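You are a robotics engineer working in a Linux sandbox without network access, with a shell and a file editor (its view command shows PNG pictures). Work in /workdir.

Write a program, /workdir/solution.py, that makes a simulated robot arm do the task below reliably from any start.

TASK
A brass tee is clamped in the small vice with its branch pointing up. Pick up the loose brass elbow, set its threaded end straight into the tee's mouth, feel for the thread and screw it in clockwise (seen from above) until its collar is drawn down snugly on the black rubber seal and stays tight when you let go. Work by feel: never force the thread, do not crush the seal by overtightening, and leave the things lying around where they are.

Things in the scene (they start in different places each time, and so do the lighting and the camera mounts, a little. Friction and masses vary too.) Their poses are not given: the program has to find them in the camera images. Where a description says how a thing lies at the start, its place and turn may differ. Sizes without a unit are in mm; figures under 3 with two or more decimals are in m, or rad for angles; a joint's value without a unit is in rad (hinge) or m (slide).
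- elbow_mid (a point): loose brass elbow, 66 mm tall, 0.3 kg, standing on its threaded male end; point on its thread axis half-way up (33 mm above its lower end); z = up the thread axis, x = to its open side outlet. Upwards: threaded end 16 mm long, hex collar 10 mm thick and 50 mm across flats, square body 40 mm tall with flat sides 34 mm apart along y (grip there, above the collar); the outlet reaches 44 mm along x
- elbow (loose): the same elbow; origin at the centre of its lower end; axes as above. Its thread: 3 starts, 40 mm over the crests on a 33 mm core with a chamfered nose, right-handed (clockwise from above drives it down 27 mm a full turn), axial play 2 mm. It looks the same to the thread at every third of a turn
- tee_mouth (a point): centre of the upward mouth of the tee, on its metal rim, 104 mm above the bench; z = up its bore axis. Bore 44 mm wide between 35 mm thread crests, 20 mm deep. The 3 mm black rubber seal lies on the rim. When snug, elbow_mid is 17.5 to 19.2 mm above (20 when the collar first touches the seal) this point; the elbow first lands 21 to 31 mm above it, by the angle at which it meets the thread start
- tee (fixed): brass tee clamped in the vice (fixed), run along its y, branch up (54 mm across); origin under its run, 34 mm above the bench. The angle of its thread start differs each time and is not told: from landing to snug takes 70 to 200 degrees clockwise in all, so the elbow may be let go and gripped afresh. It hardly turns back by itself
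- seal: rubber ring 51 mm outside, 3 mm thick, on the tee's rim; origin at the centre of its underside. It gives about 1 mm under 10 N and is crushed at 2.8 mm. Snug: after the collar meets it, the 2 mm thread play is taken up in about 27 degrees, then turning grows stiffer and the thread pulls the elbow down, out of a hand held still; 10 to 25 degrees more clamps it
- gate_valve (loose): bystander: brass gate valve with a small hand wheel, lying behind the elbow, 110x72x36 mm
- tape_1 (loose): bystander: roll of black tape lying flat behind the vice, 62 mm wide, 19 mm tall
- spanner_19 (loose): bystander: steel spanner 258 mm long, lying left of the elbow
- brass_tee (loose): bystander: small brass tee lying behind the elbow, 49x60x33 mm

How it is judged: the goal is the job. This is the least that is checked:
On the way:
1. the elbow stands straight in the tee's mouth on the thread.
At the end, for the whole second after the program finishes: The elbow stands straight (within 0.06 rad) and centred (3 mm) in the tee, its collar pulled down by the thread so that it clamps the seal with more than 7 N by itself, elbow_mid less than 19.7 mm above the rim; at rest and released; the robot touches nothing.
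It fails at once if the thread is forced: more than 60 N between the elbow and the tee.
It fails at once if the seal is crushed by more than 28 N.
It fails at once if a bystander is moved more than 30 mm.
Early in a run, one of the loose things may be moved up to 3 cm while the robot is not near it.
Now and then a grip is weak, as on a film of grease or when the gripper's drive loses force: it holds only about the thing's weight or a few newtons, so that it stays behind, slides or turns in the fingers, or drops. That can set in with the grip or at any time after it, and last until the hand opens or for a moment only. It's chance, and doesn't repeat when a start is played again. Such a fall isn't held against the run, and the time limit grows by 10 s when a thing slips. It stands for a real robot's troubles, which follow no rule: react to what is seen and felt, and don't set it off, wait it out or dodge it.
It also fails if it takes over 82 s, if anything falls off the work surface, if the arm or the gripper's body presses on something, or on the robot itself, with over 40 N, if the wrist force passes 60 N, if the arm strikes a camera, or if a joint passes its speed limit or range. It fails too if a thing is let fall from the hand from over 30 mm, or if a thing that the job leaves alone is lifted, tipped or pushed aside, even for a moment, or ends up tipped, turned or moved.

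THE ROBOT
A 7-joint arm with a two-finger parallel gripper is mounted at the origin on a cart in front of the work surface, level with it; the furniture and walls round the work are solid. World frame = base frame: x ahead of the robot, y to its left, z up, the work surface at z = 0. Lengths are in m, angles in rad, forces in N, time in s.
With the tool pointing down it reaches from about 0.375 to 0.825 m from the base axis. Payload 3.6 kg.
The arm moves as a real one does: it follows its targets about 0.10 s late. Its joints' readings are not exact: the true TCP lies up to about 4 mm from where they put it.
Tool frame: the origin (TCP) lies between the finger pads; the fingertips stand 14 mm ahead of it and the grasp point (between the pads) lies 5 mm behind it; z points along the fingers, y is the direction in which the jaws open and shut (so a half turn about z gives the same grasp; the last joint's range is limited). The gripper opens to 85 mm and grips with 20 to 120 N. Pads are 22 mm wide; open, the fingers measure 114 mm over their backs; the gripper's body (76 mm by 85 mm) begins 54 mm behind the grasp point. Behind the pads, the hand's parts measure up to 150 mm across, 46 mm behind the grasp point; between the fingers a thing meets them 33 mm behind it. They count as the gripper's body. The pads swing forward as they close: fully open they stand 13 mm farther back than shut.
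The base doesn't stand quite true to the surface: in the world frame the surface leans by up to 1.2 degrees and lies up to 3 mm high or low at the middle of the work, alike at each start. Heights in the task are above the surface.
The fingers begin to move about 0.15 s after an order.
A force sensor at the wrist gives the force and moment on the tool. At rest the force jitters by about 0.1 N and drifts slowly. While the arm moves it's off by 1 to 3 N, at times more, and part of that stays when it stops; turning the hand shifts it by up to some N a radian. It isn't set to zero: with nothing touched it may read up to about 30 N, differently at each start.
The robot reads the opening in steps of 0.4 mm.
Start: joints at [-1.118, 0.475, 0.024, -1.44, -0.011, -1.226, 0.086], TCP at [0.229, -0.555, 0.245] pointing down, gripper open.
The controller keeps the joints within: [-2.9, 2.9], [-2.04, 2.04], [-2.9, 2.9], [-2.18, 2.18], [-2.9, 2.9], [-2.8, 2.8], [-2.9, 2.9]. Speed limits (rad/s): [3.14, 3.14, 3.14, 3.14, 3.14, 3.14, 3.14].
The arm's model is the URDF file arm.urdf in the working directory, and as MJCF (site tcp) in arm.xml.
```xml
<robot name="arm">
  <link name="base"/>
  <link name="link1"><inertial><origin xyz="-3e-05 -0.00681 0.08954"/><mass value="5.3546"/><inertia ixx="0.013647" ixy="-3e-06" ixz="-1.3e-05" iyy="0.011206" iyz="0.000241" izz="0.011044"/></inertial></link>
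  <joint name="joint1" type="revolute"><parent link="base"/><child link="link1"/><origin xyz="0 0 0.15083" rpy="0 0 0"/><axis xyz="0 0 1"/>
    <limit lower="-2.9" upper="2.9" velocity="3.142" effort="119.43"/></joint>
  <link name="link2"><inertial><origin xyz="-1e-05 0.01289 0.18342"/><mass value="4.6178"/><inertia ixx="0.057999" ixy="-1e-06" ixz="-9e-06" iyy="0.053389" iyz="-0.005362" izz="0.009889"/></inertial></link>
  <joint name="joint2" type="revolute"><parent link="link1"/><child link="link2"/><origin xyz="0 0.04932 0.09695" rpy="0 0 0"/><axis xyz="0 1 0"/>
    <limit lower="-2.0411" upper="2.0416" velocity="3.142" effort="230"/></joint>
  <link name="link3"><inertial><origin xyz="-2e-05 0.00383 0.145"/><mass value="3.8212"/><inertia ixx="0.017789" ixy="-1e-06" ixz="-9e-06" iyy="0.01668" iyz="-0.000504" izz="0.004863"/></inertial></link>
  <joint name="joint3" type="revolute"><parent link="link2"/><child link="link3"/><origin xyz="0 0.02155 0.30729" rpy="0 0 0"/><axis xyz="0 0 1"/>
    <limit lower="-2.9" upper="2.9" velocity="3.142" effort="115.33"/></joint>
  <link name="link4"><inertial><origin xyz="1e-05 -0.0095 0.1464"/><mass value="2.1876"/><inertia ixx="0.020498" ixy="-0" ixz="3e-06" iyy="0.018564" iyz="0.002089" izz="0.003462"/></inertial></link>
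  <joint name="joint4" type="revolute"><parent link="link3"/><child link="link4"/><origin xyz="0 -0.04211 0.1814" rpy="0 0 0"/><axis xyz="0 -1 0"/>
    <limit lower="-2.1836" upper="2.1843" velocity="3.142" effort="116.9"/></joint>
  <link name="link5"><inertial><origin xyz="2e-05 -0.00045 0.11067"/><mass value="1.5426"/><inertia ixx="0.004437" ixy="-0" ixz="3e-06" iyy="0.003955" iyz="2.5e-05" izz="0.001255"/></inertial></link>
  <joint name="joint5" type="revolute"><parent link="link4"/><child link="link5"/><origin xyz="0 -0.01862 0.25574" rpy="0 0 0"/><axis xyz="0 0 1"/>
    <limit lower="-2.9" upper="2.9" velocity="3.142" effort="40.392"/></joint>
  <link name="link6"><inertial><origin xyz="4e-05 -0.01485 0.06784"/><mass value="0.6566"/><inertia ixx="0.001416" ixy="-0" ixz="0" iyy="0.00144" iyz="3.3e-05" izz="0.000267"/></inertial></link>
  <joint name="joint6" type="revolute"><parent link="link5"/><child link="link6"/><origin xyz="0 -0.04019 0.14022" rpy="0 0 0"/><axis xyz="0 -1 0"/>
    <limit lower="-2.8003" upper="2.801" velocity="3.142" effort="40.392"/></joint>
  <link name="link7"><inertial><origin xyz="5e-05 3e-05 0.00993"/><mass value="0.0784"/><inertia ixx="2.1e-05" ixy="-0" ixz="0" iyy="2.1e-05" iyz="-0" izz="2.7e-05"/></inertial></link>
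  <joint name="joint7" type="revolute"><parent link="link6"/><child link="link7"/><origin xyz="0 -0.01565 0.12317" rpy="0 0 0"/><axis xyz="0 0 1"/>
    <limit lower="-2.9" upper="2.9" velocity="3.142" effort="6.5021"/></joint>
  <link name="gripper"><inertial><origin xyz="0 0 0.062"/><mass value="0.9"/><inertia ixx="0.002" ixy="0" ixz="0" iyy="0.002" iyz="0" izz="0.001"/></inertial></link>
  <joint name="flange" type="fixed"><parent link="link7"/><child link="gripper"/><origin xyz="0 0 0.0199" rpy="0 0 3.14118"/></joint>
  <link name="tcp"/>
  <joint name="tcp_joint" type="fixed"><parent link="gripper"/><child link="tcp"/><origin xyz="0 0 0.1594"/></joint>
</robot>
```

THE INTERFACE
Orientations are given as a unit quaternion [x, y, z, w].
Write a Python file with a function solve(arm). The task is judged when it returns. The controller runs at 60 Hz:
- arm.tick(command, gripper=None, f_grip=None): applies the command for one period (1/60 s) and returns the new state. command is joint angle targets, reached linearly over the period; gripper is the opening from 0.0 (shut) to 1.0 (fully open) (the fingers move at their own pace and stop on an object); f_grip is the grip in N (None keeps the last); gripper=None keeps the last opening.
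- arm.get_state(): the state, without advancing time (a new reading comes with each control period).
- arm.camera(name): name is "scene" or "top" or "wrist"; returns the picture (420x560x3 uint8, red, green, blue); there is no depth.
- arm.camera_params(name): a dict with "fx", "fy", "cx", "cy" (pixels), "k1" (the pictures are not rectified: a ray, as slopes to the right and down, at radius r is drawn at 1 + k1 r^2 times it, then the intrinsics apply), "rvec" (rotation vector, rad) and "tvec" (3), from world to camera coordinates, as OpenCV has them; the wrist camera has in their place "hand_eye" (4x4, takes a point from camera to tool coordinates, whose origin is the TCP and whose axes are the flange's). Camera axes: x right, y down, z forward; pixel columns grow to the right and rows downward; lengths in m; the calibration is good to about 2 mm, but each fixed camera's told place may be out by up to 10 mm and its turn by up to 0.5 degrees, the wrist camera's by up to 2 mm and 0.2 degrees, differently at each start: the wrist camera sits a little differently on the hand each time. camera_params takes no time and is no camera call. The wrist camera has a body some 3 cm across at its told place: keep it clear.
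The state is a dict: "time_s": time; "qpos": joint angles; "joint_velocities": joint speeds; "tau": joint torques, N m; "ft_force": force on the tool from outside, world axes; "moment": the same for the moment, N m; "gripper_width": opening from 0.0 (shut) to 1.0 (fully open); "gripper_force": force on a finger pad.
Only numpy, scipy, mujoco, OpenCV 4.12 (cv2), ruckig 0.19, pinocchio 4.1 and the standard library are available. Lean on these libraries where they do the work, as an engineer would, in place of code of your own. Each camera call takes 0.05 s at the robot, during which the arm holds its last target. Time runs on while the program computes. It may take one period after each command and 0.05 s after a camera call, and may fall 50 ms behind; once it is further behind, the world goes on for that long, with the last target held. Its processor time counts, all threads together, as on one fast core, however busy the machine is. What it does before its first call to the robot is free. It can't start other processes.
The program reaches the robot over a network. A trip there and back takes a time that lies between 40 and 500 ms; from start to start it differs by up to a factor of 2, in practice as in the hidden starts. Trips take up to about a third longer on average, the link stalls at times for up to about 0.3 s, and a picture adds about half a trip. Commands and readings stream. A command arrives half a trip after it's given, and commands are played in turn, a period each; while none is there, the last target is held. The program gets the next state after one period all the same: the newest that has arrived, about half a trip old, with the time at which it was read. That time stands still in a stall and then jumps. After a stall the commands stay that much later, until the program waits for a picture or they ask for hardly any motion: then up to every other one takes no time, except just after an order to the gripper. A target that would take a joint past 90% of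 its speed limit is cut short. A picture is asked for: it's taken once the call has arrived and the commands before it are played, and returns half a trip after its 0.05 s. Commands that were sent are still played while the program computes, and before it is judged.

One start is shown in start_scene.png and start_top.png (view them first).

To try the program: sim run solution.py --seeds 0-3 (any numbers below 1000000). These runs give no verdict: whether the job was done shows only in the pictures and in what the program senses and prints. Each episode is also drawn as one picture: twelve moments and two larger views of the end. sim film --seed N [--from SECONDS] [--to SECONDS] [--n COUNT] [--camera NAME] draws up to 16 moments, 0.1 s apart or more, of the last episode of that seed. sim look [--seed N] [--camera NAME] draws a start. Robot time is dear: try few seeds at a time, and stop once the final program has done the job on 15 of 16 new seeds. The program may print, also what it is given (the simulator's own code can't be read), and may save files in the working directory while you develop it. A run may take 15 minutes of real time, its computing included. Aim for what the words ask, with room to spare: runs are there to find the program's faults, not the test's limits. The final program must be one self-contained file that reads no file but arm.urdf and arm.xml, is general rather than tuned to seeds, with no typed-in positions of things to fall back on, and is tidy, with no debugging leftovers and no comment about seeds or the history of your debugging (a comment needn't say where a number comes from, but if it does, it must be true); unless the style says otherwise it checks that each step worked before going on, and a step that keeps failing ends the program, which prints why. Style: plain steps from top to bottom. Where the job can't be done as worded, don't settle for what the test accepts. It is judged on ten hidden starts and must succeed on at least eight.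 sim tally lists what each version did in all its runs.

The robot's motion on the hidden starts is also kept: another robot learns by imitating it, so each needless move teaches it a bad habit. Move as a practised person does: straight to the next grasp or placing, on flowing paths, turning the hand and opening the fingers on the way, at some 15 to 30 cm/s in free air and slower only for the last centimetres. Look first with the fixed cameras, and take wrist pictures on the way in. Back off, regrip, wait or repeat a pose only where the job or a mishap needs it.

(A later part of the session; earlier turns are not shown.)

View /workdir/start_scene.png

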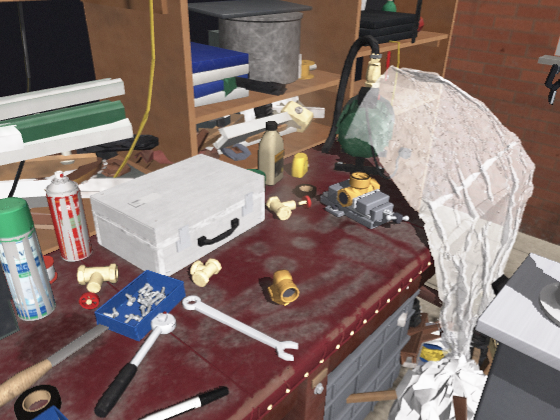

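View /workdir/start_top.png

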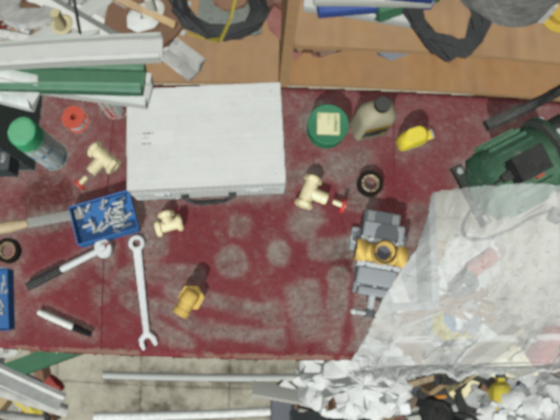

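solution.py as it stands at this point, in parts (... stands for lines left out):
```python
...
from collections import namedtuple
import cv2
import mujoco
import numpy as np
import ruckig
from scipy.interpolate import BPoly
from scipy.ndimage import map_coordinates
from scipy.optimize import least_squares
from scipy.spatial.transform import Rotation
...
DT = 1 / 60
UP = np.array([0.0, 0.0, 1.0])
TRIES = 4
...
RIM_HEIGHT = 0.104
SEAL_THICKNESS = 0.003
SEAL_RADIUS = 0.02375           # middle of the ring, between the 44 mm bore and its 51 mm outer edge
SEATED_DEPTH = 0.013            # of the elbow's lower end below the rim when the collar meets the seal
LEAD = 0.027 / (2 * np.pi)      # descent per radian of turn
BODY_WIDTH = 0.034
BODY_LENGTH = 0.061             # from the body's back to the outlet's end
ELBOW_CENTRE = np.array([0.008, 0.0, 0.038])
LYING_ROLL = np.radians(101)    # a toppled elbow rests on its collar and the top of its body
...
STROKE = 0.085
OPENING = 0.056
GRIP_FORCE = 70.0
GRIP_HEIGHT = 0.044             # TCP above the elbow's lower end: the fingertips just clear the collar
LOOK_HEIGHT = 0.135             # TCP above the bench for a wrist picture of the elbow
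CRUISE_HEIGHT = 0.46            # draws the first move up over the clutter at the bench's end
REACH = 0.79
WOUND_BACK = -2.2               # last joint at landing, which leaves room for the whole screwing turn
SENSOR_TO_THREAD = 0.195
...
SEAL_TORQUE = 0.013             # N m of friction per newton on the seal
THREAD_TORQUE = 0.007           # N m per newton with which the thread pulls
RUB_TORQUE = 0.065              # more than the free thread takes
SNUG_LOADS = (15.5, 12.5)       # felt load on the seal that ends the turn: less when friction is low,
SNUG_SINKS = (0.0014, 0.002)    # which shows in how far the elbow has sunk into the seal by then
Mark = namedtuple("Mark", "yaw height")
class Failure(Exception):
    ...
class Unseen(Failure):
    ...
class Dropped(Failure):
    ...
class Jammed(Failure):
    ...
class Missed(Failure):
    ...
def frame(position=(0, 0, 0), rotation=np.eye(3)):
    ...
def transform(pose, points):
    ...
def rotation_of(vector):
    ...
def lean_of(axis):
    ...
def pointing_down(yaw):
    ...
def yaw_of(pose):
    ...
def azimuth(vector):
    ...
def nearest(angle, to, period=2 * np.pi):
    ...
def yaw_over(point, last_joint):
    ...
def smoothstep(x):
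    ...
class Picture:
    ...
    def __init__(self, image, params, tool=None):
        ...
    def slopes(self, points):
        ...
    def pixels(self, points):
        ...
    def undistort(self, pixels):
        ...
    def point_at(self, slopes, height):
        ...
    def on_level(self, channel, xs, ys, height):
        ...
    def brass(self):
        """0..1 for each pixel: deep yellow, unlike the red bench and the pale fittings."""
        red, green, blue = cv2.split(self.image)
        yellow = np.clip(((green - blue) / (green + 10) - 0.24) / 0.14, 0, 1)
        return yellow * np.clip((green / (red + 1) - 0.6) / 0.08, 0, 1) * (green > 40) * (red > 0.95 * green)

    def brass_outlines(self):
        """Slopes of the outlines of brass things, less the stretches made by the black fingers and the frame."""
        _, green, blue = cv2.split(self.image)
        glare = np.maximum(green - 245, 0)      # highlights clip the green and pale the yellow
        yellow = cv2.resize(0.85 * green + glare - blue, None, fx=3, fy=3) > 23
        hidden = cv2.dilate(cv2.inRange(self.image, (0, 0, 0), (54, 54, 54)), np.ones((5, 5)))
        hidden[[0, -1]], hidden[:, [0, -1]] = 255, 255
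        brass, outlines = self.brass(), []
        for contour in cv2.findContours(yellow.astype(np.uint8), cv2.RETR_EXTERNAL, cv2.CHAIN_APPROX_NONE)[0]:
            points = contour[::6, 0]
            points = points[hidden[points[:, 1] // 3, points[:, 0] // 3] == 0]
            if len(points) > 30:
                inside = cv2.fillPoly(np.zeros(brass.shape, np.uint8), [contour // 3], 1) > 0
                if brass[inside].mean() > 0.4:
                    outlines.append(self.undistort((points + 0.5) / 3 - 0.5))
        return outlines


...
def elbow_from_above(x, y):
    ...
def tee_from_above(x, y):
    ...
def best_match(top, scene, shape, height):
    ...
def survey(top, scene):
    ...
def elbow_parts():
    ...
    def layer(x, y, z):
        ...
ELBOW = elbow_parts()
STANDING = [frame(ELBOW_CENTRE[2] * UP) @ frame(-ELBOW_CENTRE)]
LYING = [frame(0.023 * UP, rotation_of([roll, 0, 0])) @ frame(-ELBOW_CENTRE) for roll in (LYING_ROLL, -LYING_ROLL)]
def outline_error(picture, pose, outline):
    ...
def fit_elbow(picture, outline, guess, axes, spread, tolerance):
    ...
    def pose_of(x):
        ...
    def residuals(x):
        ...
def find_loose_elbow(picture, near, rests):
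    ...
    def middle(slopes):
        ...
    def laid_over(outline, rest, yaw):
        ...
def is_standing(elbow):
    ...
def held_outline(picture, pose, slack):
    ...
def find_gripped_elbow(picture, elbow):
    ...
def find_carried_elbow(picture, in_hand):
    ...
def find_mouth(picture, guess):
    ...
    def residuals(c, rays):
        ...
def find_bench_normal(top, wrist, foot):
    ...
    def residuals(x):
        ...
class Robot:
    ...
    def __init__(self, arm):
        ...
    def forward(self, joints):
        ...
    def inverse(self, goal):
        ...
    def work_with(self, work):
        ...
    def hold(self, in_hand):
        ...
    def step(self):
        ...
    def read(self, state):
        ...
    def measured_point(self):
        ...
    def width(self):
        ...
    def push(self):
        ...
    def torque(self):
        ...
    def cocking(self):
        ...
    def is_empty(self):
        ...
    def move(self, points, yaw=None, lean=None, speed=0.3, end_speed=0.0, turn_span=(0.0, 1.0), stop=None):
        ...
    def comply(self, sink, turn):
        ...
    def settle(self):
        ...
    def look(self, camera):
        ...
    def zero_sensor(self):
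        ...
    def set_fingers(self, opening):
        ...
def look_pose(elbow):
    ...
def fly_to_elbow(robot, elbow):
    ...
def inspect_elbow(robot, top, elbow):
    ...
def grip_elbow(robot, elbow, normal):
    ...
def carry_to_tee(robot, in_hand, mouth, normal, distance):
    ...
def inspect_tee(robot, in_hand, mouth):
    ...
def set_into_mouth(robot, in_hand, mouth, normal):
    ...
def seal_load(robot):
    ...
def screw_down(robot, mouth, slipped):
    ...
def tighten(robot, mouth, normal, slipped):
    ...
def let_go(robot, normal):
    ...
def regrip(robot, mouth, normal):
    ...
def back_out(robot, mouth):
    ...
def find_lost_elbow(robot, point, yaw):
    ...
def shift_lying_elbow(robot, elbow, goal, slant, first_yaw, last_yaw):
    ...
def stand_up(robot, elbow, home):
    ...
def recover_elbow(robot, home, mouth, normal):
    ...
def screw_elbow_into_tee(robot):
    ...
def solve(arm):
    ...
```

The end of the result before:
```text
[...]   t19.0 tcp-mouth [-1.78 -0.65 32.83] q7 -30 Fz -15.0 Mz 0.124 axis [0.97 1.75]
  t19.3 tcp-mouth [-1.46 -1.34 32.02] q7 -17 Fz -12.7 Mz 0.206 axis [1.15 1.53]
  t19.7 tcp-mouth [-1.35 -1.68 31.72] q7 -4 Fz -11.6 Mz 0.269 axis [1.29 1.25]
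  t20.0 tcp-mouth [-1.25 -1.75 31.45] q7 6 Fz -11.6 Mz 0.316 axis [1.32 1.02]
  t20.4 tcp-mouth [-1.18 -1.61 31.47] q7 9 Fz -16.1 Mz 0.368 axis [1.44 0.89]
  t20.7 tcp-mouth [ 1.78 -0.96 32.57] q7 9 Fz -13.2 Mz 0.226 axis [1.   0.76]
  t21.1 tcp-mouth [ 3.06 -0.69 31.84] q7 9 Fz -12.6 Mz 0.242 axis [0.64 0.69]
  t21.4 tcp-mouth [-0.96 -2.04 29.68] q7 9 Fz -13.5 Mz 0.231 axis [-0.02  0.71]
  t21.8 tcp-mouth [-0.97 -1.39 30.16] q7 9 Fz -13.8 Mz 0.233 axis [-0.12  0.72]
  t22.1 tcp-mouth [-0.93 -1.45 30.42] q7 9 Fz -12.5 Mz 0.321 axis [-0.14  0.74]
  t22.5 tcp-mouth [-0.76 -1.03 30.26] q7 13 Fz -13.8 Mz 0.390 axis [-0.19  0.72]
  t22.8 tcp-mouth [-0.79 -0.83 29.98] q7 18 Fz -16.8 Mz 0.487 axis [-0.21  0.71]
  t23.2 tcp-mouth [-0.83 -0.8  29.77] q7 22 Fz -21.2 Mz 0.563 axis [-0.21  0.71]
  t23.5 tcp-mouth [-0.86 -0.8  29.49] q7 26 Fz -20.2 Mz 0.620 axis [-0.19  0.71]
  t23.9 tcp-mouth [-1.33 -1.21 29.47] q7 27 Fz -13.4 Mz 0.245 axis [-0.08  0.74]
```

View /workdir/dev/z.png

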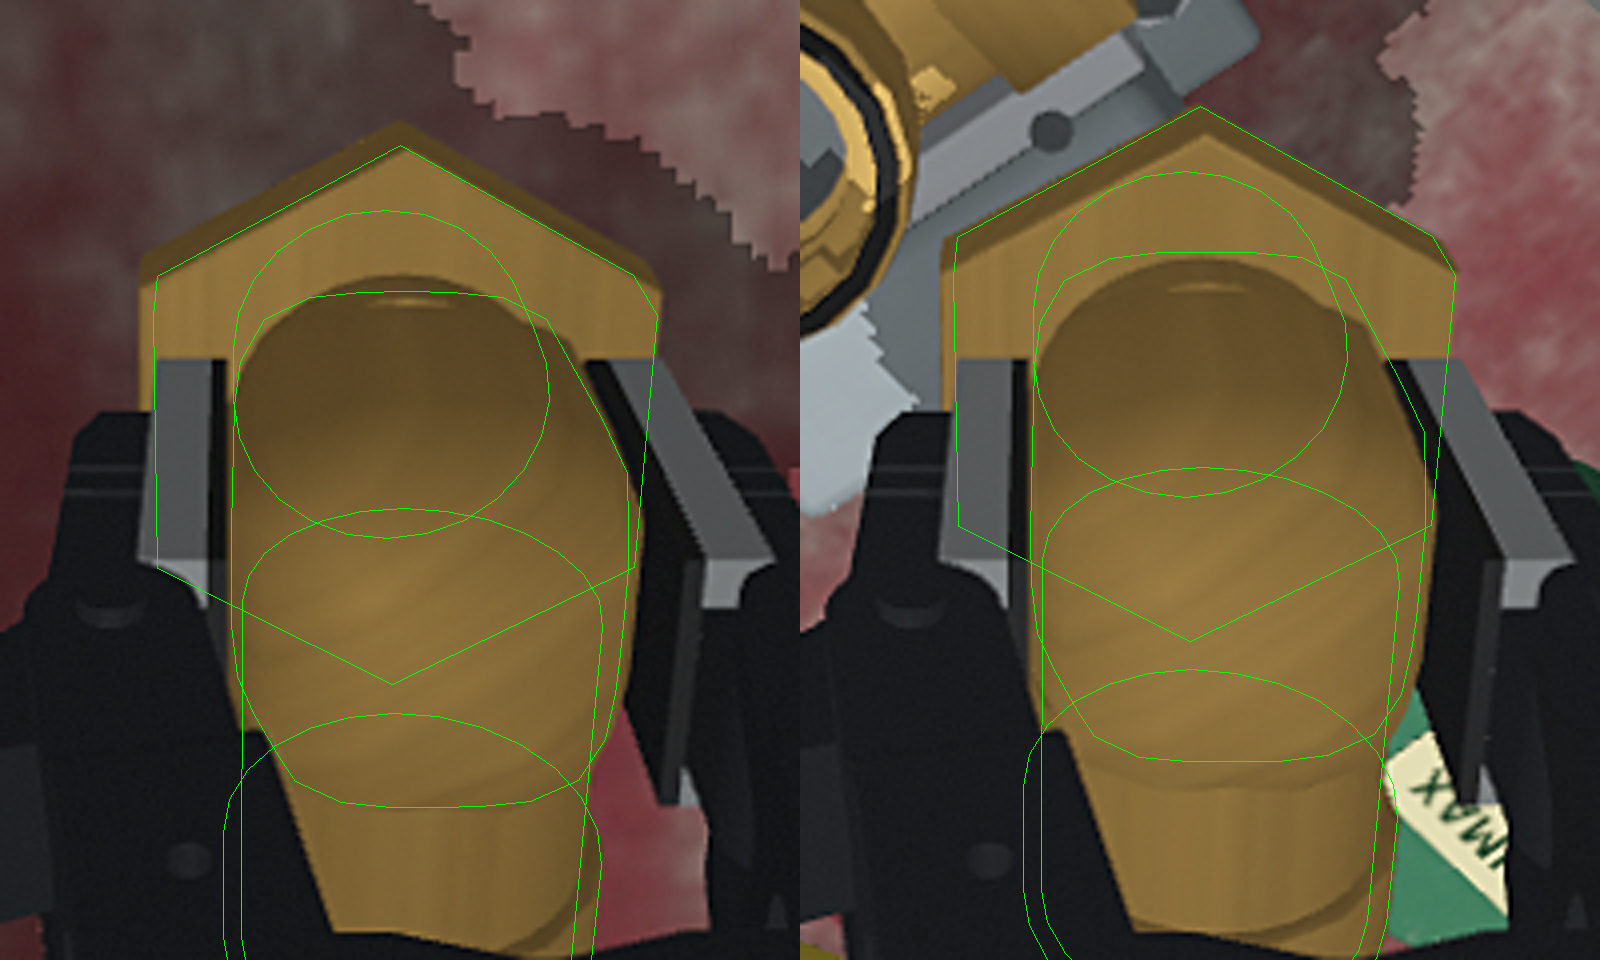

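```bash
cd /workdir && cp solution.py dev/v_before.py && cat > dev/chk2.py <<'E'
import sys,pickle,glob,importlib;sys.path[:0]=[".","dev"];sys.dont_write_bytecode=True
import numpy as np,mujoco
np.set_printoptions(precision=1,suppress=True,linewidth=200,floatmode="fixed",sign=" ")
m=mujoco.MjModel.from_xml_path("arm.xml");d=mujoco.MjData(m)
mods=[importlib.import_module(n) for n in sys.argv[1:]]
def F(q):
    d.qpos[:]=q;mujoco.mj_kinematics(m,d);return mods[0].frame(d.site_xpos[0],d.site_xmat[0].reshape(3,3))
seen=set()
for f in sorted(glob.glob("data/r_*"),reverse=True):
    log,pics=pickle.load(open(f,"rb"))
    if len(pics)<5 or [p[0] for p in pics[:5]]!=["top","scene","wrist","wrist","wrist"]: print(f,"skip",[p[0][0] for p in pics]);continue
    out=f[7:17]
    for S in mods:
        try:
            P=[S.Picture(im,pa,F(st["qpos"]) if n=="wrist" else None) for n,im,pa,st in pics]
            e,mo=S.survey(P[0],P[1]);e=S.find_loose_elbow(P[2],e[:3,3],S.STANDING)
            out+=" | ez %5.1f"%(e[2,3]*1e3)
            h=S.find_gripped_elbow(P[3],e)
            er=np.abs(S.outline_error(P[3],P[3].tool@h,S.held_outline(P[3],P[3].tool@h,15)))
            out+=" h %s %3d/%3d"%(h[:3,3]*1e3,(er<1).sum(),len(er))
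            h2,s=S.find_carried_elbow(P[4],h)
            out+=" slip %s"%(np.r_[(h2-h)[[0,2],3]*1e3,np.degrees(h2[0,2])] if s else "-               ")
        except S.Failure as x: out+=" FAIL "+str(x)[-25:]
    print(out)
p=pickle.load(open(glob.glob("data/r_9703*")[0],"rb"))[1][3][1]
print(p[208:222,331]);print(p[228:240,300])
E
python - <<'E'
s=open("/workdir/solution.py").read()
a='''        yellow = cv2.resize(0.85 * green + glare - blue, None, fx=3, fy=3) > 23
'''
b='''        least = np.clip(0.17 * green, 8, 23)    # shadow dims the yellow
        yellow = cv2.resize(0.85 * green + glare - blue - least, None, fx=3, fy=3) > 0
'''
assert a in s
open("/workdir/dev/v_new.py","w").write(s.replace(a,b))
E
python dev/chk2.py v_before v_new
```

```text
9703_20080 | ez  -6.1 h [-4.5  2.5 47.1]  95/358 slip [ 4.0  2.3 -1.3] | ez  -4.9 h [-0.2  1.4 42.2] 120/138 slip [ 1.9  1.8 -2.0]
9674_18189 | ez  -3.7 h [-0.2  0.1 43.5] 201/240 slip -                | ez  -3.4 h [-0.2  0.1 43.5] 199/241 slip -               
9674_17825 | ez  -3.6 h [  0.2   0.1  43.9] 206/244 slip -                | ez  -3.3 h [  0.2   0.0  43.9] 206/244 slip -               
9479_20071 | ez  -2.3 h [ 1.1 -0.3 43.1] 206/229 slip -                | ez  -1.8 h [ 1.3 -0.4 42.8] 201/227 slip -               
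8185_18189 | ez  -6.0 h [-0.3 -1.0 42.6] 203/226 slip -                | ez  -5.5 h [-0.2 -1.1 42.4] 196/223 slip -               
8185_17830 | ez  -5.9 h [ 0.8 -1.1 43.0] 206/229 slip -                | ez  -5.5 h [ 0.9 -1.1 42.8] 206/227 slip -               
8074_19283 | ez  -2.1 h [ 0.3 -0.2 43.4] 133/236 slip -                | ez  -1.6 h [ 0.4 -0.2 43.3] 133/235 slip -               
8047_18849 | ez  -4.2 h [ 0.0 -0.3 43.1] 143/285 FAIL how the elbow in the hand | ez  -4.2 h [ 0.0 -0.3 43.1] 147/284 FAIL how the elbow in the hand
8047_17908 | ez  -3.7 h [ 1.1 -0.4 42.8] 145/288 FAIL how the elbow in the hand | ez  -3.6 h [ 1.1 -0.4 42.7] 145/285 FAIL how the elbow in the hand
7879_19578 | ez  -3.6 h [-0.0 -0.8 42.7] 208/238 FAIL how the elbow in the hand | ez  -3.5 h [ 0.0 -0.8 42.6] 209/239 FAIL how the elbow in the hand
7802_17562 | ez  -1.9 h [  1.1   0.2  42.3] 198/240 slip -                | ez  -1.2 h [  1.2   0.2  42.2] 194/239 slip -               
7802_17207 | ez  -1.7 h [ 0.7 -0.4 42.4] 208/288 slip [ 1.6 -0.8 -3.3] | ez  -1.1 h [ 0.8 -0.4 42.2] 210/288 slip [ 1.7 -0.8 -3.4]
7730_19282 | ez  -4.7 h [ 0.1 -0.3 43.2] 201/229 slip -                | ez  -4.4 h [ 0.2 -0.3 43.1] 187/229 slip -               
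7703_18232 | ez  -3.6 h [  0.1   0.7  43.9] 147/279 slip -                | ez  -2.5 h [  0.2   0.7  43.9] 148/279 slip -               
7433_18233 | ez  -3.5 h [-0.2 -0.4 43.4] 132/158 slip -                | ez  -2.7 h [-0.1 -0.4 43.3] 129/157 slip -               
7390_18962 | ez  -2.0 h [-0.1 -2.0 43.8] 211/294 slip -                | ez  -1.6 h [-0.0 -2.0 43.8] 207/295 slip -               
7360_19581 | ez  -6.1 h [-1.2  0.9 44.1] 113/131 FAIL how the elbow in the hand | ez  -5.2 h [-0.5  0.8 43.1] 110/126 FAIL how the elbow in the hand
7213_17562 | ez  -6.5 h [-0.0 -0.5 42.9] 171/255 slip [-1.9  2.1  2.5] | ez  -6.1 h [-0.0 -0.5 42.8] 173/256 slip [-1.7  2.1  2.3]
7213_17203 | ez  -6.4 h [-0.1 -1.1 42.7] 262/286 slip [ 6.3 -0.8 -6.4] | ez  -6.0 h [-0.0 -1.1 42.6] 254/286 slip [ 6.3 -0.9 -6.4]
7213_16860 | ez  -6.5 h [-0.1 -0.4 42.9] 176/252 slip -                | ez  -6.0 h [-0.0 -0.4 42.9] 173/252 slip -               
7078_17560 | ez  -3.1 h [ 0.6 -0.9 43.5] 205/227 slip -                | ez  -2.5 h [ 0.7 -1.0 43.3] 188/226 slip -               
7007_18190 | ez  -5.5 h [-0.7  0.4 42.8] 196/223 slip -                | ez  -4.6 h [-0.4  0.3 42.3] 191/217 slip -               
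7007_17826 | ez  -5.5 h [-0.1  0.4 43.1] 196/234 slip -                | ez  -4.5 h [  0.1   0.3  42.7] 193/223 slip -               
6536_17905 | ez  -3.4 h [  0.4   0.1  43.4] 204/228 FAIL how the elbow in the hand | ez  -3.0 h [  0.5   0.1  43.3] 204/227 FAIL how the elbow in the hand
6487_20073 | ez  -3.1 h [ 0.1 -0.0 42.7] 143/284 slip -                | ez  -3.0 h [ 0.2 -0.0 42.7] 149/282 slip -               
6371_19225 | ez  -2.2 h [ 0.1 -0.2 43.6] 196/282 slip -                | ez  -1.9 h [ 0.1 -0.2 43.6] 193/283 slip -               
5628_18906 | ez  -4.8 h [  0.7   0.1  43.4] 152/281 slip -                | ez  -4.7 h [  0.7   0.1  43.3] 150/280 slip -               
5259_18764 | ez  -6.6 h [-4.7 -1.6 43.4] 103/134 FAIL how the elbow in the hand | ez  -5.3 h [-4.2 -1.7 42.8] 104/135 FAIL how the elbow in the hand
5259_17898 | ez  -6.3 h [ 0.8 -1.5 42.9] 172/232 FAIL how the elbow in the hand | ez  -5.1 h [ 1.2 -1.5 42.4] 166/228 FAIL how the elbow in the hand
5130_19277 | ez  -3.8 h [ 0.3 -0.1 43.8] 137/175 slip -                | ez  -3.2 h [ 0.6 -0.2 43.1] 140/174 slip -               
4577_19286 | ez  -4.2 h [-0.4 -0.2 43.1] 132/156 slip -                | ez  -3.5 h [-0.3 -0.2 43.0] 133/156 slip -               
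4326_19325 | ez  -7.0 h [ 1.0 -1.5 42.7]  88/150 slip -                | ez  -5.7 h [ 1.2 -1.7 42.3]  93/151 slip -               
4077_19731 | ez  -6.3 h [-0.1 -1.1 42.8] 126/161 slip -                | ez  -5.5 h [-0.0 -1.1 42.7] 125/161 slip -               
4077_19635 | ez  -6.3 h [-0.1 -1.1 42.8] 127/159 slip [ 2.2  4.0 -2.8] | ez  -5.5 h [ 0.0 -1.1 42.6] 121/160 slip [ 2.1  4.0 -2.6]
4063_17565 | ez  -4.5 h [ 0.5 -0.0 43.2] 120/150 slip [ 0.4  1.9 -0.3] | ez  -4.2 h [ 0.6 -0.0 43.2] 119/151 slip [ 0.5  1.7 -0.3]
4063_17207 | ez  -4.4 h [  0.3   0.1  43.0] 199/232 slip [-1.0 -1.1  2.0] | ez  -4.2 h [  0.3   0.1  43.0] 199/232 slip [-0.9 -1.1  2.0]
4063_16859 | ez  -4.4 h [ 0.2 -0.0 43.5] 119/149 slip -                | ez  -4.2 h [ 0.2 -0.0 43.4] 119/151 slip -               
3764_18767 | ez  -6.5 h [-0.1 -0.0 42.9] 129/156 FAIL how the elbow in the hand | ez  -5.5 h [ 0.3 -0.1 42.2] 131/155 FAIL how the elbow in the hand
3764_17905 | ez  -6.4 h [ 0.5 -0.2 43.0] 131/158 FAIL how the elbow in the hand | ez  -5.5 h [ 0.9 -0.3 42.4] 132/157 FAIL how the elbow in the hand
3490_18969 | ez  -2.1 h [ 0.2 -0.7 43.4] 151/271 slip -                | ez  -1.6 h [ 0.2 -0.7 43.3] 147/281 slip -               
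3426_19166 | ez  -3.5 h [-0.2 -0.6 42.3] 196/217 FAIL how the elbow in the hand | ez  -2.7 h [-0.1 -0.6 42.0] 193/216 FAIL how the elbow in the hand
2594_19327 | ez  -3.0 h [ 0.1 -1.6 42.0] 122/152 slip -                | ez  -2.4 h [ 0.3 -1.7 41.5] 116/147 slip -               
2401_18188 | ez  -5.7 h [ 0.1 -1.6 43.1] 209/246 slip -                | ez  -5.0 h [ 0.1 -1.6 43.1] 206/245 slip -               
2401_17825 | ez  -5.7 h [ 0.9 -1.6 43.3] 210/238 slip -                | ez  -4.9 h [ 0.9 -1.6 43.2] 211/237 slip -               
2222_19735 | ez  -6.0 h [ 1.1 -0.2 42.8] 131/148 slip -                | ez  -5.3 h [ 1.3 -0.3 42.5] 130/148 slip -               
[[  70   53   52]
 [  70   54   53]
 [  76   57   47]
 [  85   67   33]
 [  85   66   32]
 [  84   66   35]
 [  84   66   34]
 [  85   66   34]
 [  86   67   35]
 [ 106   84   44]
 [ 141  112   60]
 [ 138  110   58]
 [ 138  110   58]
 [ 139  111   59]]
[[  87   68   35]
 [  87   67   36]
 [  86   67   34]
 [  85   67   35]
 [  88   69   36]
 [ 103   80   41]
 [ 129  102   54]
 [ 145  115   61]
 [ 145  116   62]
 [ 146  118   63]
 [ 145  117   63]
 [ 145  116   63]]
```

```bash
cd /workdir && sed -i 's/0.17 \* green, 8, 23/0.22 * green, 8, 23/' dev/v_new.py && cat > dev/chk3.py <<'E'
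import sys,pickle,glob,importlib;sys.path[:0]=[".","dev"];sys.dont_write_bytecode=True
import numpy as np,mujoco
np.set_printoptions(precision=1,suppress=True,linewidth=200,floatmode="fixed",sign=" ")
m=mujoco.MjModel.from_xml_path("arm.xml");d=mujoco.MjData(m)
S=importlib.import_module(sys.argv[1])
def F(q):
    d.qpos[:]=q;mujoco.mj_kinematics(m,d);return S.frame(d.site_xpos[0],d.site_xmat[0].reshape(3,3))
seen=set();bad={};lum=[]
drops="8047 7879 7360 6536 5259 3764 3426".split()
for f in sorted(glob.glob("data/r_*"),reverse=True):
    if f[7:11] in seen: continue
    seen.add(f[7:11])
    log,pics=pickle.load(open(f,"rb"));ref=None
    for g in (1,.75,.87,1.15):
        try:
            P=[S.Picture(np.clip(im*g,0,255).round(),pa,F(st["qpos"]) if n=="wrist" else None) for n,im,pa,st in pics[:5]]
            if g==1: lum.append((round(float(P[0].image.mean())),round(float(P[3].image[300:340,320:360,1].mean())),f[7:11]))
            e,mo=S.survey(P[0],P[1]);e=S.find_loose_elbow(P[2],e[:3,3],S.STANDING);n=S.find_bench_normal(P[0],P[2],e[:3,3])
            h=S.find_gripped_elbow(P[3],e);s=False
            if f[7:11] not in drops:
                h2,s=S.find_carried_elbow(P[4],h);mo=S.find_mouth(P[4],mo)
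            v=np.r_[e[:3,3]*1e3,h[:3,3]*1e3,mo*1e3*(f[7:11] not in drops),np.degrees(n[:2])*4,s*9]
            if g==1: ref=v;print(f[7:11],"h",v[3:6],"ez %.1f"%v[2],s)
            elif np.abs(v-ref).max()>1.5: print("     gain",g,v-ref);bad[g]=bad.get(g,0)+1
        except S.Failure as x: print("     gain",g,"FAIL",x);bad[g]=bad.get(g,0)+1
print(len(seen),bad,sorted(lum))
E
python dev/chk3.py v_before | tail -1 & python dev/chk3.py v_new > dev/o.txt; wait; cat dev/o.txt
```

```text
32 {0.75: 11, 0.87: 5, 1.15: 2} [(123, 125, '7078'), (124, 171, '7802'), (124, 179, '5130'), (125, 157, '4326'), (126, 131, '9479'), (126, 146, '3426'), (128, 93, '7360'), (128, 179, '8047'), (129, 222, '9674'), (130, 103, '9703'), (130, 114, '5259'), (130, 138, '2222'), (130, 156, '6536'), (130, 170, '3764'), (130, 184, '7703'), (131, 154, '8074'), (132, 175, '2594'), (132, 177, '6371'), (133, 167, '4577'), (133, 202, '4063'), (134, 185, '5628'), (134, 194, '2401'), (135, 163, '4077'), (135, 169, '7433'), (135, 188, '7879'), (136, 124, '7007'), (136, 156, '6487'), (137, 162, '7213'), (137, 180, '3490'), (138, 138, '8185'), (139, 168, '7730'), (140, 178, '7390')]
9703 h [-0.5  1.4 42.8] ez -5.5 True
9674 h [-0.2  0.1 43.5] ez -3.7 False
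9479 h [ 1.2 -0.3 43.0] ez -2.1 False
8185 h [-0.2 -1.0 42.6] ez -5.8 False
8074 h [ 0.4 -0.2 43.3] ez -1.9 False
8047 h [-0.0 -0.3 43.1] ez -4.1 False
     gain 1.15 [-0.0  0.0  0.2  0.1 -0.0 -0.1  0.0  0.0  0.0  1.8 -3.1  0.0]
7879 h [-0.0 -0.8 42.7] ez -3.6 False
7802 h [  1.1   0.2  42.3] ez -1.6 False
7730 h [ 0.2 -0.3 43.2] ez -4.6 False
7703 h [  0.1   0.7  43.9] ez -3.1 False
7433 h [-0.2 -0.4 43.5] ez -3.1 False
7390 h [-0.1 -2.0 43.8] ez -1.9 False
7360 h [-0.7  0.8 43.4] ez -5.6 False
     gain 0.75 FAIL the elbow does not sit square between the fingers
     gain 0.87 FAIL the elbow does not sit square between the fingers
7213 h [-0.0 -0.5 42.8] ez -6.4 True
7078 h [ 0.6 -1.0 43.4] ez -2.9 False
7007 h [-0.5  0.3 42.6] ez -5.1 False
6536 h [  0.4   0.1  43.4] ez -3.3 False
6487 h [ 0.1 -0.0 42.7] ez -3.1 False
6371 h [ 0.1 -0.2 43.6] ez -2.1 False
5628 h [  0.7   0.1  43.4] ez -4.7 False
5259 h [-4.5 -1.6 43.3] ez -5.9 False
5130 h [ 0.4 -0.2 43.4] ez -3.5 False
4577 h [-0.4 -0.2 43.2] ez -3.9 False
4326 h [ 1.0 -1.5 42.9] ez -6.0 False
4077 h [-0.1 -1.1 42.8] ez -5.9 False
4063 h [ 0.6 -0.0 43.2] ez -4.4 True
3764 h [ 0.1 -0.1 42.5] ez -6.0 False
     gain 0.75 [ 0.3  0.0 -0.6 -1.0  0.6  2.5  0.0  0.0  0.0 -0.0  0.1  0.0]
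3490 h [ 0.2 -0.7 43.4] ez -1.9 False
3426 h [-0.2 -0.6 42.2] ez -3.1 False
2594 h [ 0.1 -1.6 41.9] ez -2.9 False
2401 h [ 0.1 -1.6 43.0] ez -5.4 False
2222 h [ 1.1 -0.3 42.7] ez -5.9 False
32 {1.15: 1, 0.75: 2, 0.87: 1} [(123, 125, '7078'), (124, 171, '7802'), (124, 179, '5130'), (125, 157, '4326'), (126, 131, '9479'), (126, 146, '3426'), (128, 93, '7360'), (128, 179, '8047'), (129, 222, '9674'), (130, 103, '9703'), (130, 114, '5259'), (130, 138, '2222'), (130, 156, '6536'), (130, 170, '3764'), (130, 184, '7703'), (131, 154, '8074'), (132, 175, '2594'), (132, 177, '6371'), (133, 167, '4577'), (133, 202, '4063'), (134, 185, '5628'), (134, 194, '2401'), (135, 163, '4077'), (135, 169, '7433'), (135, 188, '7879'), (136, 124, '7007'), (136, 156, '6487'), (137, 162, '7213'), (137, 180, '3490'), (138, 138, '8185'), (139, 168, '7730'), (140, 178, '7390')]
```

```bash
cd /workdir && python - <<'E'
s=open("dev/v_new.py").read()
a='''        hidden = cv2.dilate(cv2.inRange(self.image, (0, 0, 0), (54, 54, 54)), np.ones((5, 5)))
        hidden[[0, -1]], hidden[:, [0, -1]] = 255, 255
'''
b='''        hidden = cv2.dilate(((red < 55) & (abs(red - blue) < 7)).astype(np.uint8), np.ones((5, 5)))
        hidden[[0, -1]], hidden[:, [0, -1]] = 1, 1
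'''
assert a in s
s=s.replace(a,b).replace("        _, green, blue = cv2.split(self.image)\n        glare","        red, green, blue = cv2.split(self.image)\n        glare")
open("dev/v_new2.py","w").write(s)
E
python dev/chk3.py v_new2 | cut -c1-150 > dev/o.txt & python dev/chk2.py v_before v_new2 > dev/o2.txt; wait; cat dev/o.txt; head -45 dev/o2.txt
```

```text
9703 h [-0.5  1.4 42.8] ez -5.5 True
9674 h [-0.2  0.1 43.5] ez -3.7 False
9479 h [ 1.2 -0.3 43.0] ez -2.1 False
8185 h [-0.2 -1.0 42.6] ez -5.8 False
8074 h [ 0.4 -0.2 43.3] ez -1.9 False
8047 h [-0.0 -0.3 43.1] ez -4.1 False
     gain 1.15 [-0.0  0.0  0.2  0.1 -0.0 -0.1  0.0  0.0  0.0  1.8 -3.1  0.0]
7879 h [-0.0 -0.8 42.7] ez -3.6 False
7802 h [  1.1   0.2  42.3] ez -1.6 False
7730 h [ 0.2 -0.3 43.2] ez -4.6 False
7703 h [  0.1   0.7  43.9] ez -3.1 False
7433 h [-0.2 -0.4 43.5] ez -3.1 False
7390 h [-0.1 -2.0 43.8] ez -1.9 False
7360 h [-0.7  0.8 43.4] ez -5.6 False
7213 h [-0.0 -0.5 42.8] ez -6.4 True
7078 h [ 0.6 -0.9 43.4] ez -2.9 False
7007 h [-0.5  0.3 42.6] ez -5.1 False
6536 h [  0.4   0.1  43.4] ez -3.3 False
6487 h [ 0.1 -0.0 42.7] ez -3.1 False
6371 h [ 0.1 -0.2 43.6] ez -2.1 False
5628 h [  0.7   0.1  43.4] ez -4.7 False
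5259 h [-4.8 -1.6 44.1] ez -5.9 False
5130 h [ 0.4 -0.1 43.7] ez -3.5 False
4577 h [-0.5 -0.1 43.3] ez -3.9 False
4326 h [ 0.9 -1.5 42.9] ez -6.0 False
4077 h [-0.1 -1.1 42.9] ez -5.9 False
4063 h [ 0.5 -0.0 43.3] ez -4.4 True
3764 h [ 0.1 -0.1 42.5] ez -6.0 False
3490 h [ 0.2 -0.7 43.4] ez -1.9 False
3426 h [-0.2 -0.6 42.2] ez -3.1 False
2594 h [ 0.1 -1.6 42.0] ez -2.9 False
2401 h [ 0.1 -1.6 43.0] ez -5.4 False
2222 h [ 1.1 -0.3 42.7] ez -5.9 False
32 {1.15: 1} [(123, 125, '7078'), (124, 171, '7802'), (124, 179, '5130'), (125, 157, '4326'), (126, 131, '9479'), (126, 146, '3426'), (128, 93, '7360'
9703_20080 | ez  -6.1 h [-4.5  2.5 47.1]  95/358 slip [ 4.0  2.3 -1.3] | ez  -5.5 h [-0.5  1.4 42.8] 119/143 slip [ 2.1  1.7 -2.3]
9674_18189 | ez  -3.7 h [-0.2  0.1 43.5] 201/240 slip -                | ez  -3.7 h [-0.2  0.1 43.5] 203/239 slip -               
9674_17825 | ez  -3.6 h [  0.2   0.1  43.9] 206/244 slip -                | ez  -3.5 h [  0.2   0.0  43.9] 207/242 slip -               
9479_20071 | ez  -2.3 h [ 1.1 -0.3 43.1] 206/229 slip -                | ez  -2.1 h [ 1.2 -0.3 43.0] 202/230 slip -               
8185_18189 | ez  -6.0 h [-0.3 -1.0 42.6] 203/226 slip -                | ez  -5.8 h [-0.2 -1.0 42.6] 202/226 slip -               
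8185_17830 | ez  -5.9 h [ 0.8 -1.1 43.0] 206/229 slip -                | ez  -5.9 h [ 0.9 -1.1 42.9] 209/230 slip -               
8074_19283 | ez  -2.1 h [ 0.3 -0.2 43.4] 133/236 slip -                | ez  -1.9 h [ 0.4 -0.2 43.3] 136/235 slip -               
8047_18849 | ez  -4.2 h [ 0.0 -0.3 43.1] 143/285 FAIL how the elbow in the hand | ez  -4.1 h [-0.0 -0.3 43.1] 144/285 FAIL how the elbow in the hand
8047_17908 | ez  -3.7 h [ 1.1 -0.4 42.8] 145/288 FAIL how the elbow in the hand | ez  -3.7 h [ 1.1 -0.4 42.8] 145/288 FAIL how the elbow in the hand
7879_19578 | ez  -3.6 h [-0.0 -0.8 42.7] 208/238 FAIL how the elbow in the hand | ez  -3.6 h [-0.0 -0.8 42.7] 208/242 FAIL how the elbow in the hand
7802_17562 | ez  -1.9 h [  1.1   0.2  42.3] 198/240 slip -                | ez  -1.6 h [  1.1   0.2  42.3] 200/240 slip -               
7802_17207 | ez  -1.7 h [ 0.7 -0.4 42.4] 208/288 slip [ 1.6 -0.8 -3.3] | ez  -1.5 h [ 0.7 -0.4 42.3] 209/288 slip [ 1.7 -0.8 -3.5]
7730_19282 | ez  -4.7 h [ 0.1 -0.3 43.2] 201/229 slip -                | ez  -4.6 h [ 0.2 -0.3 43.2] 200/226 slip -               
7703_18232 | ez  -3.6 h [  0.1   0.7  43.9] 147/279 slip -                | ez  -3.1 h [  0.1   0.7  43.9] 147/274 slip -               
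7433_18233 | ez  -3.5 h [-0.2 -0.4 43.4] 132/158 slip -                | ez  -3.1 h [-0.2 -0.4 43.5] 132/167 slip -               
7390_18962 | ez  -2.0 h [-0.1 -2.0 43.8] 211/294 slip -                | ez  -1.9 h [-0.1 -2.0 43.8] 213/303 slip -               
7360_19581 | ez  -6.1 h [-1.2  0.9 44.1] 113/131 FAIL how the elbow in the hand | ez  -5.6 h [-0.7  0.8 43.4] 121/143 FAIL how the elbow in the hand
7213_17562 | ez  -6.5 h [-0.0 -0.5 42.9] 171/255 slip [-1.9  2.1  2.5] | ez  -6.4 h [-0.0 -0.5 42.8] 180/290 slip [-1.9  2.2  2.5]
7213_17203 | ez  -6.4 h [-0.1 -1.1 42.7] 262/286 slip [ 6.3 -0.8 -6.4] | ez  -6.4 h [-0.1 -1.1 42.7] 259/286 slip [ 6.3 -0.9 -6.2]
7213_16860 | ez  -6.5 h [-0.1 -0.4 42.9] 176/252 slip -                | ez  -6.4 h [-0.1 -0.4 42.9] 183/287 slip -               
7078_17560 | ez  -3.1 h [ 0.6 -0.9 43.5] 205/227 slip -                | ez  -2.9 h [ 0.6 -0.9 43.4] 202/228 slip -               
7007_18190 | ez  -5.5 h [-0.7  0.4 42.8] 196/223 slip -                | ez  -5.1 h [-0.5  0.3 42.6] 204/292 slip -               
7007_17826 | ez  -5.5 h [-0.1  0.4 43.1] 196/234 slip -                | ez  -5.2 h [  0.1   0.4  42.8] 210/297 slip -               
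6536_17905 | ez  -3.4 h [  0.4   0.1  43.4] 204/228 FAIL how the elbow in the hand | ez  -3.3 h [  0.4   0.1  43.4] 204/234 FAIL how the elbow in the hand
6487_20073 | ez  -3.1 h [ 0.1 -0.0 42.7] 143/284 slip -                | ez  -3.1 h [ 0.1 -0.0 42.7] 146/283 slip -               
6371_19225 | ez  -2.2 h [ 0.1 -0.2 43.6] 196/282 slip -                | ez  -2.1 h [ 0.1 -0.2 43.6] 189/274 slip -               
5628_18906 | ez  -4.8 h [  0.7   0.1  43.4] 152/281 slip -                | ez  -4.7 h [  0.7   0.1  43.4] 151/281 slip -               
5259_18764 | ez  -6.6 h [-4.7 -1.6 43.4] 103/134 FAIL how the elbow in the hand | ez  -5.9 h [-4.8 -1.6 44.1] 101/162 FAIL how the elbow in the hand
5259_17898 | ez  -6.3 h [ 0.8 -1.5 42.9] 172/232 FAIL how the elbow in the hand | ez  -5.7 h [ 1.0 -1.5 42.7] 170/248 FAIL how the elbow in the hand
5130_19277 | ez  -3.8 h [ 0.3 -0.1 43.8] 137/175 slip -                | ez  -3.5 h [ 0.4 -0.1 43.7] 132/160 slip -               
4577_19286 | ez  -4.2 h [-0.4 -0.2 43.1] 132/156 slip -                | ez  -3.9 h [-0.5 -0.1 43.3] 131/173 slip -               
4326_19325 | ez  -7.0 h [ 1.0 -1.5 42.7]  88/150 slip -                | ez  -6.0 h [ 0.9 -1.5 42.9]  93/183 slip -               
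4077_19731 | ez  -6.3 h [-0.1 -1.1 42.8] 126/161 slip -                | ez  -5.9 h [-0.1 -1.1 42.9] 132/210 slip -               
4077_19635 | ez  -6.3 h [-0.1 -1.1 42.8] 127/159 slip [ 2.2  4.0 -2.8] | ez  -5.9 h [-0.1 -1.1 42.8] 132/204 slip [ 2.3  3.9 -2.9]
4063_17565 | ez  -4.5 h [ 0.5 -0.0 43.2] 120/150 slip [ 0.4  1.9 -0.3] | ez  -4.4 h [ 0.5 -0.0 43.3] 125/169 slip [ 0.5  1.8 -0.3]
4063_17207 | ez  -4.4 h [  0.3   0.1  43.0] 199/232 slip [-1.0 -1.1  2.0] | ez  -4.4 h [  0.3   0.1  43.1] 199/241 slip [-0.8 -1.2  1.8]
4063_16859 | ez  -4.4 h [ 0.2 -0.0 43.5] 119/149 slip -                | ez  -4.4 h [ 0.2 -0.0 43.5] 123/169 slip -               
3764_18767 | ez  -6.5 h [-0.1 -0.0 42.9] 129/156 FAIL how the elbow in the hand | ez  -6.0 h [ 0.1 -0.1 42.5] 133/165 FAIL how the elbow in the hand
3764_17905 | ez  -6.4 h [ 0.5 -0.2 43.0] 131/158 FAIL how the elbow in the hand | ez  -6.0 h [ 0.7 -0.3 42.6] 133/169 FAIL how the elbow in the hand
3490_18969 | ez  -2.1 h [ 0.2 -0.7 43.4] 151/271 slip -                | ez  -1.9 h [ 0.2 -0.7 43.4] 144/271 slip -               
3426_19166 | ez  -3.5 h [-0.2 -0.6 42.3] 196/217 FAIL how the elbow in the hand | ez  -3.1 h [-0.2 -0.6 42.2] 199/222 FAIL how the elbow in the hand
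2594_19327 | ez  -3.0 h [ 0.1 -1.6 42.0] 122/152 slip -                | ez  -2.9 h [ 0.1 -1.6 42.0] 127/164 slip -               
2401_18188 | ez  -5.7 h [ 0.1 -1.6 43.1] 209/246 slip -                | ez  -5.4 h [ 0.1 -1.6 43.0] 211/245 slip -               
2401_17825 | ez  -5.7 h [ 0.9 -1.6 43.3] 210/238 slip -                | ez  -5.4 h [ 0.9 -1.6 43.3] 213/243 slip -               
2222_19735 | ez  -6.0 h [ 1.1 -0.2 42.8] 131/148 slip -                | ez  -5.9 h [ 1.1 -0.3 42.7] 131/159 slip -
```

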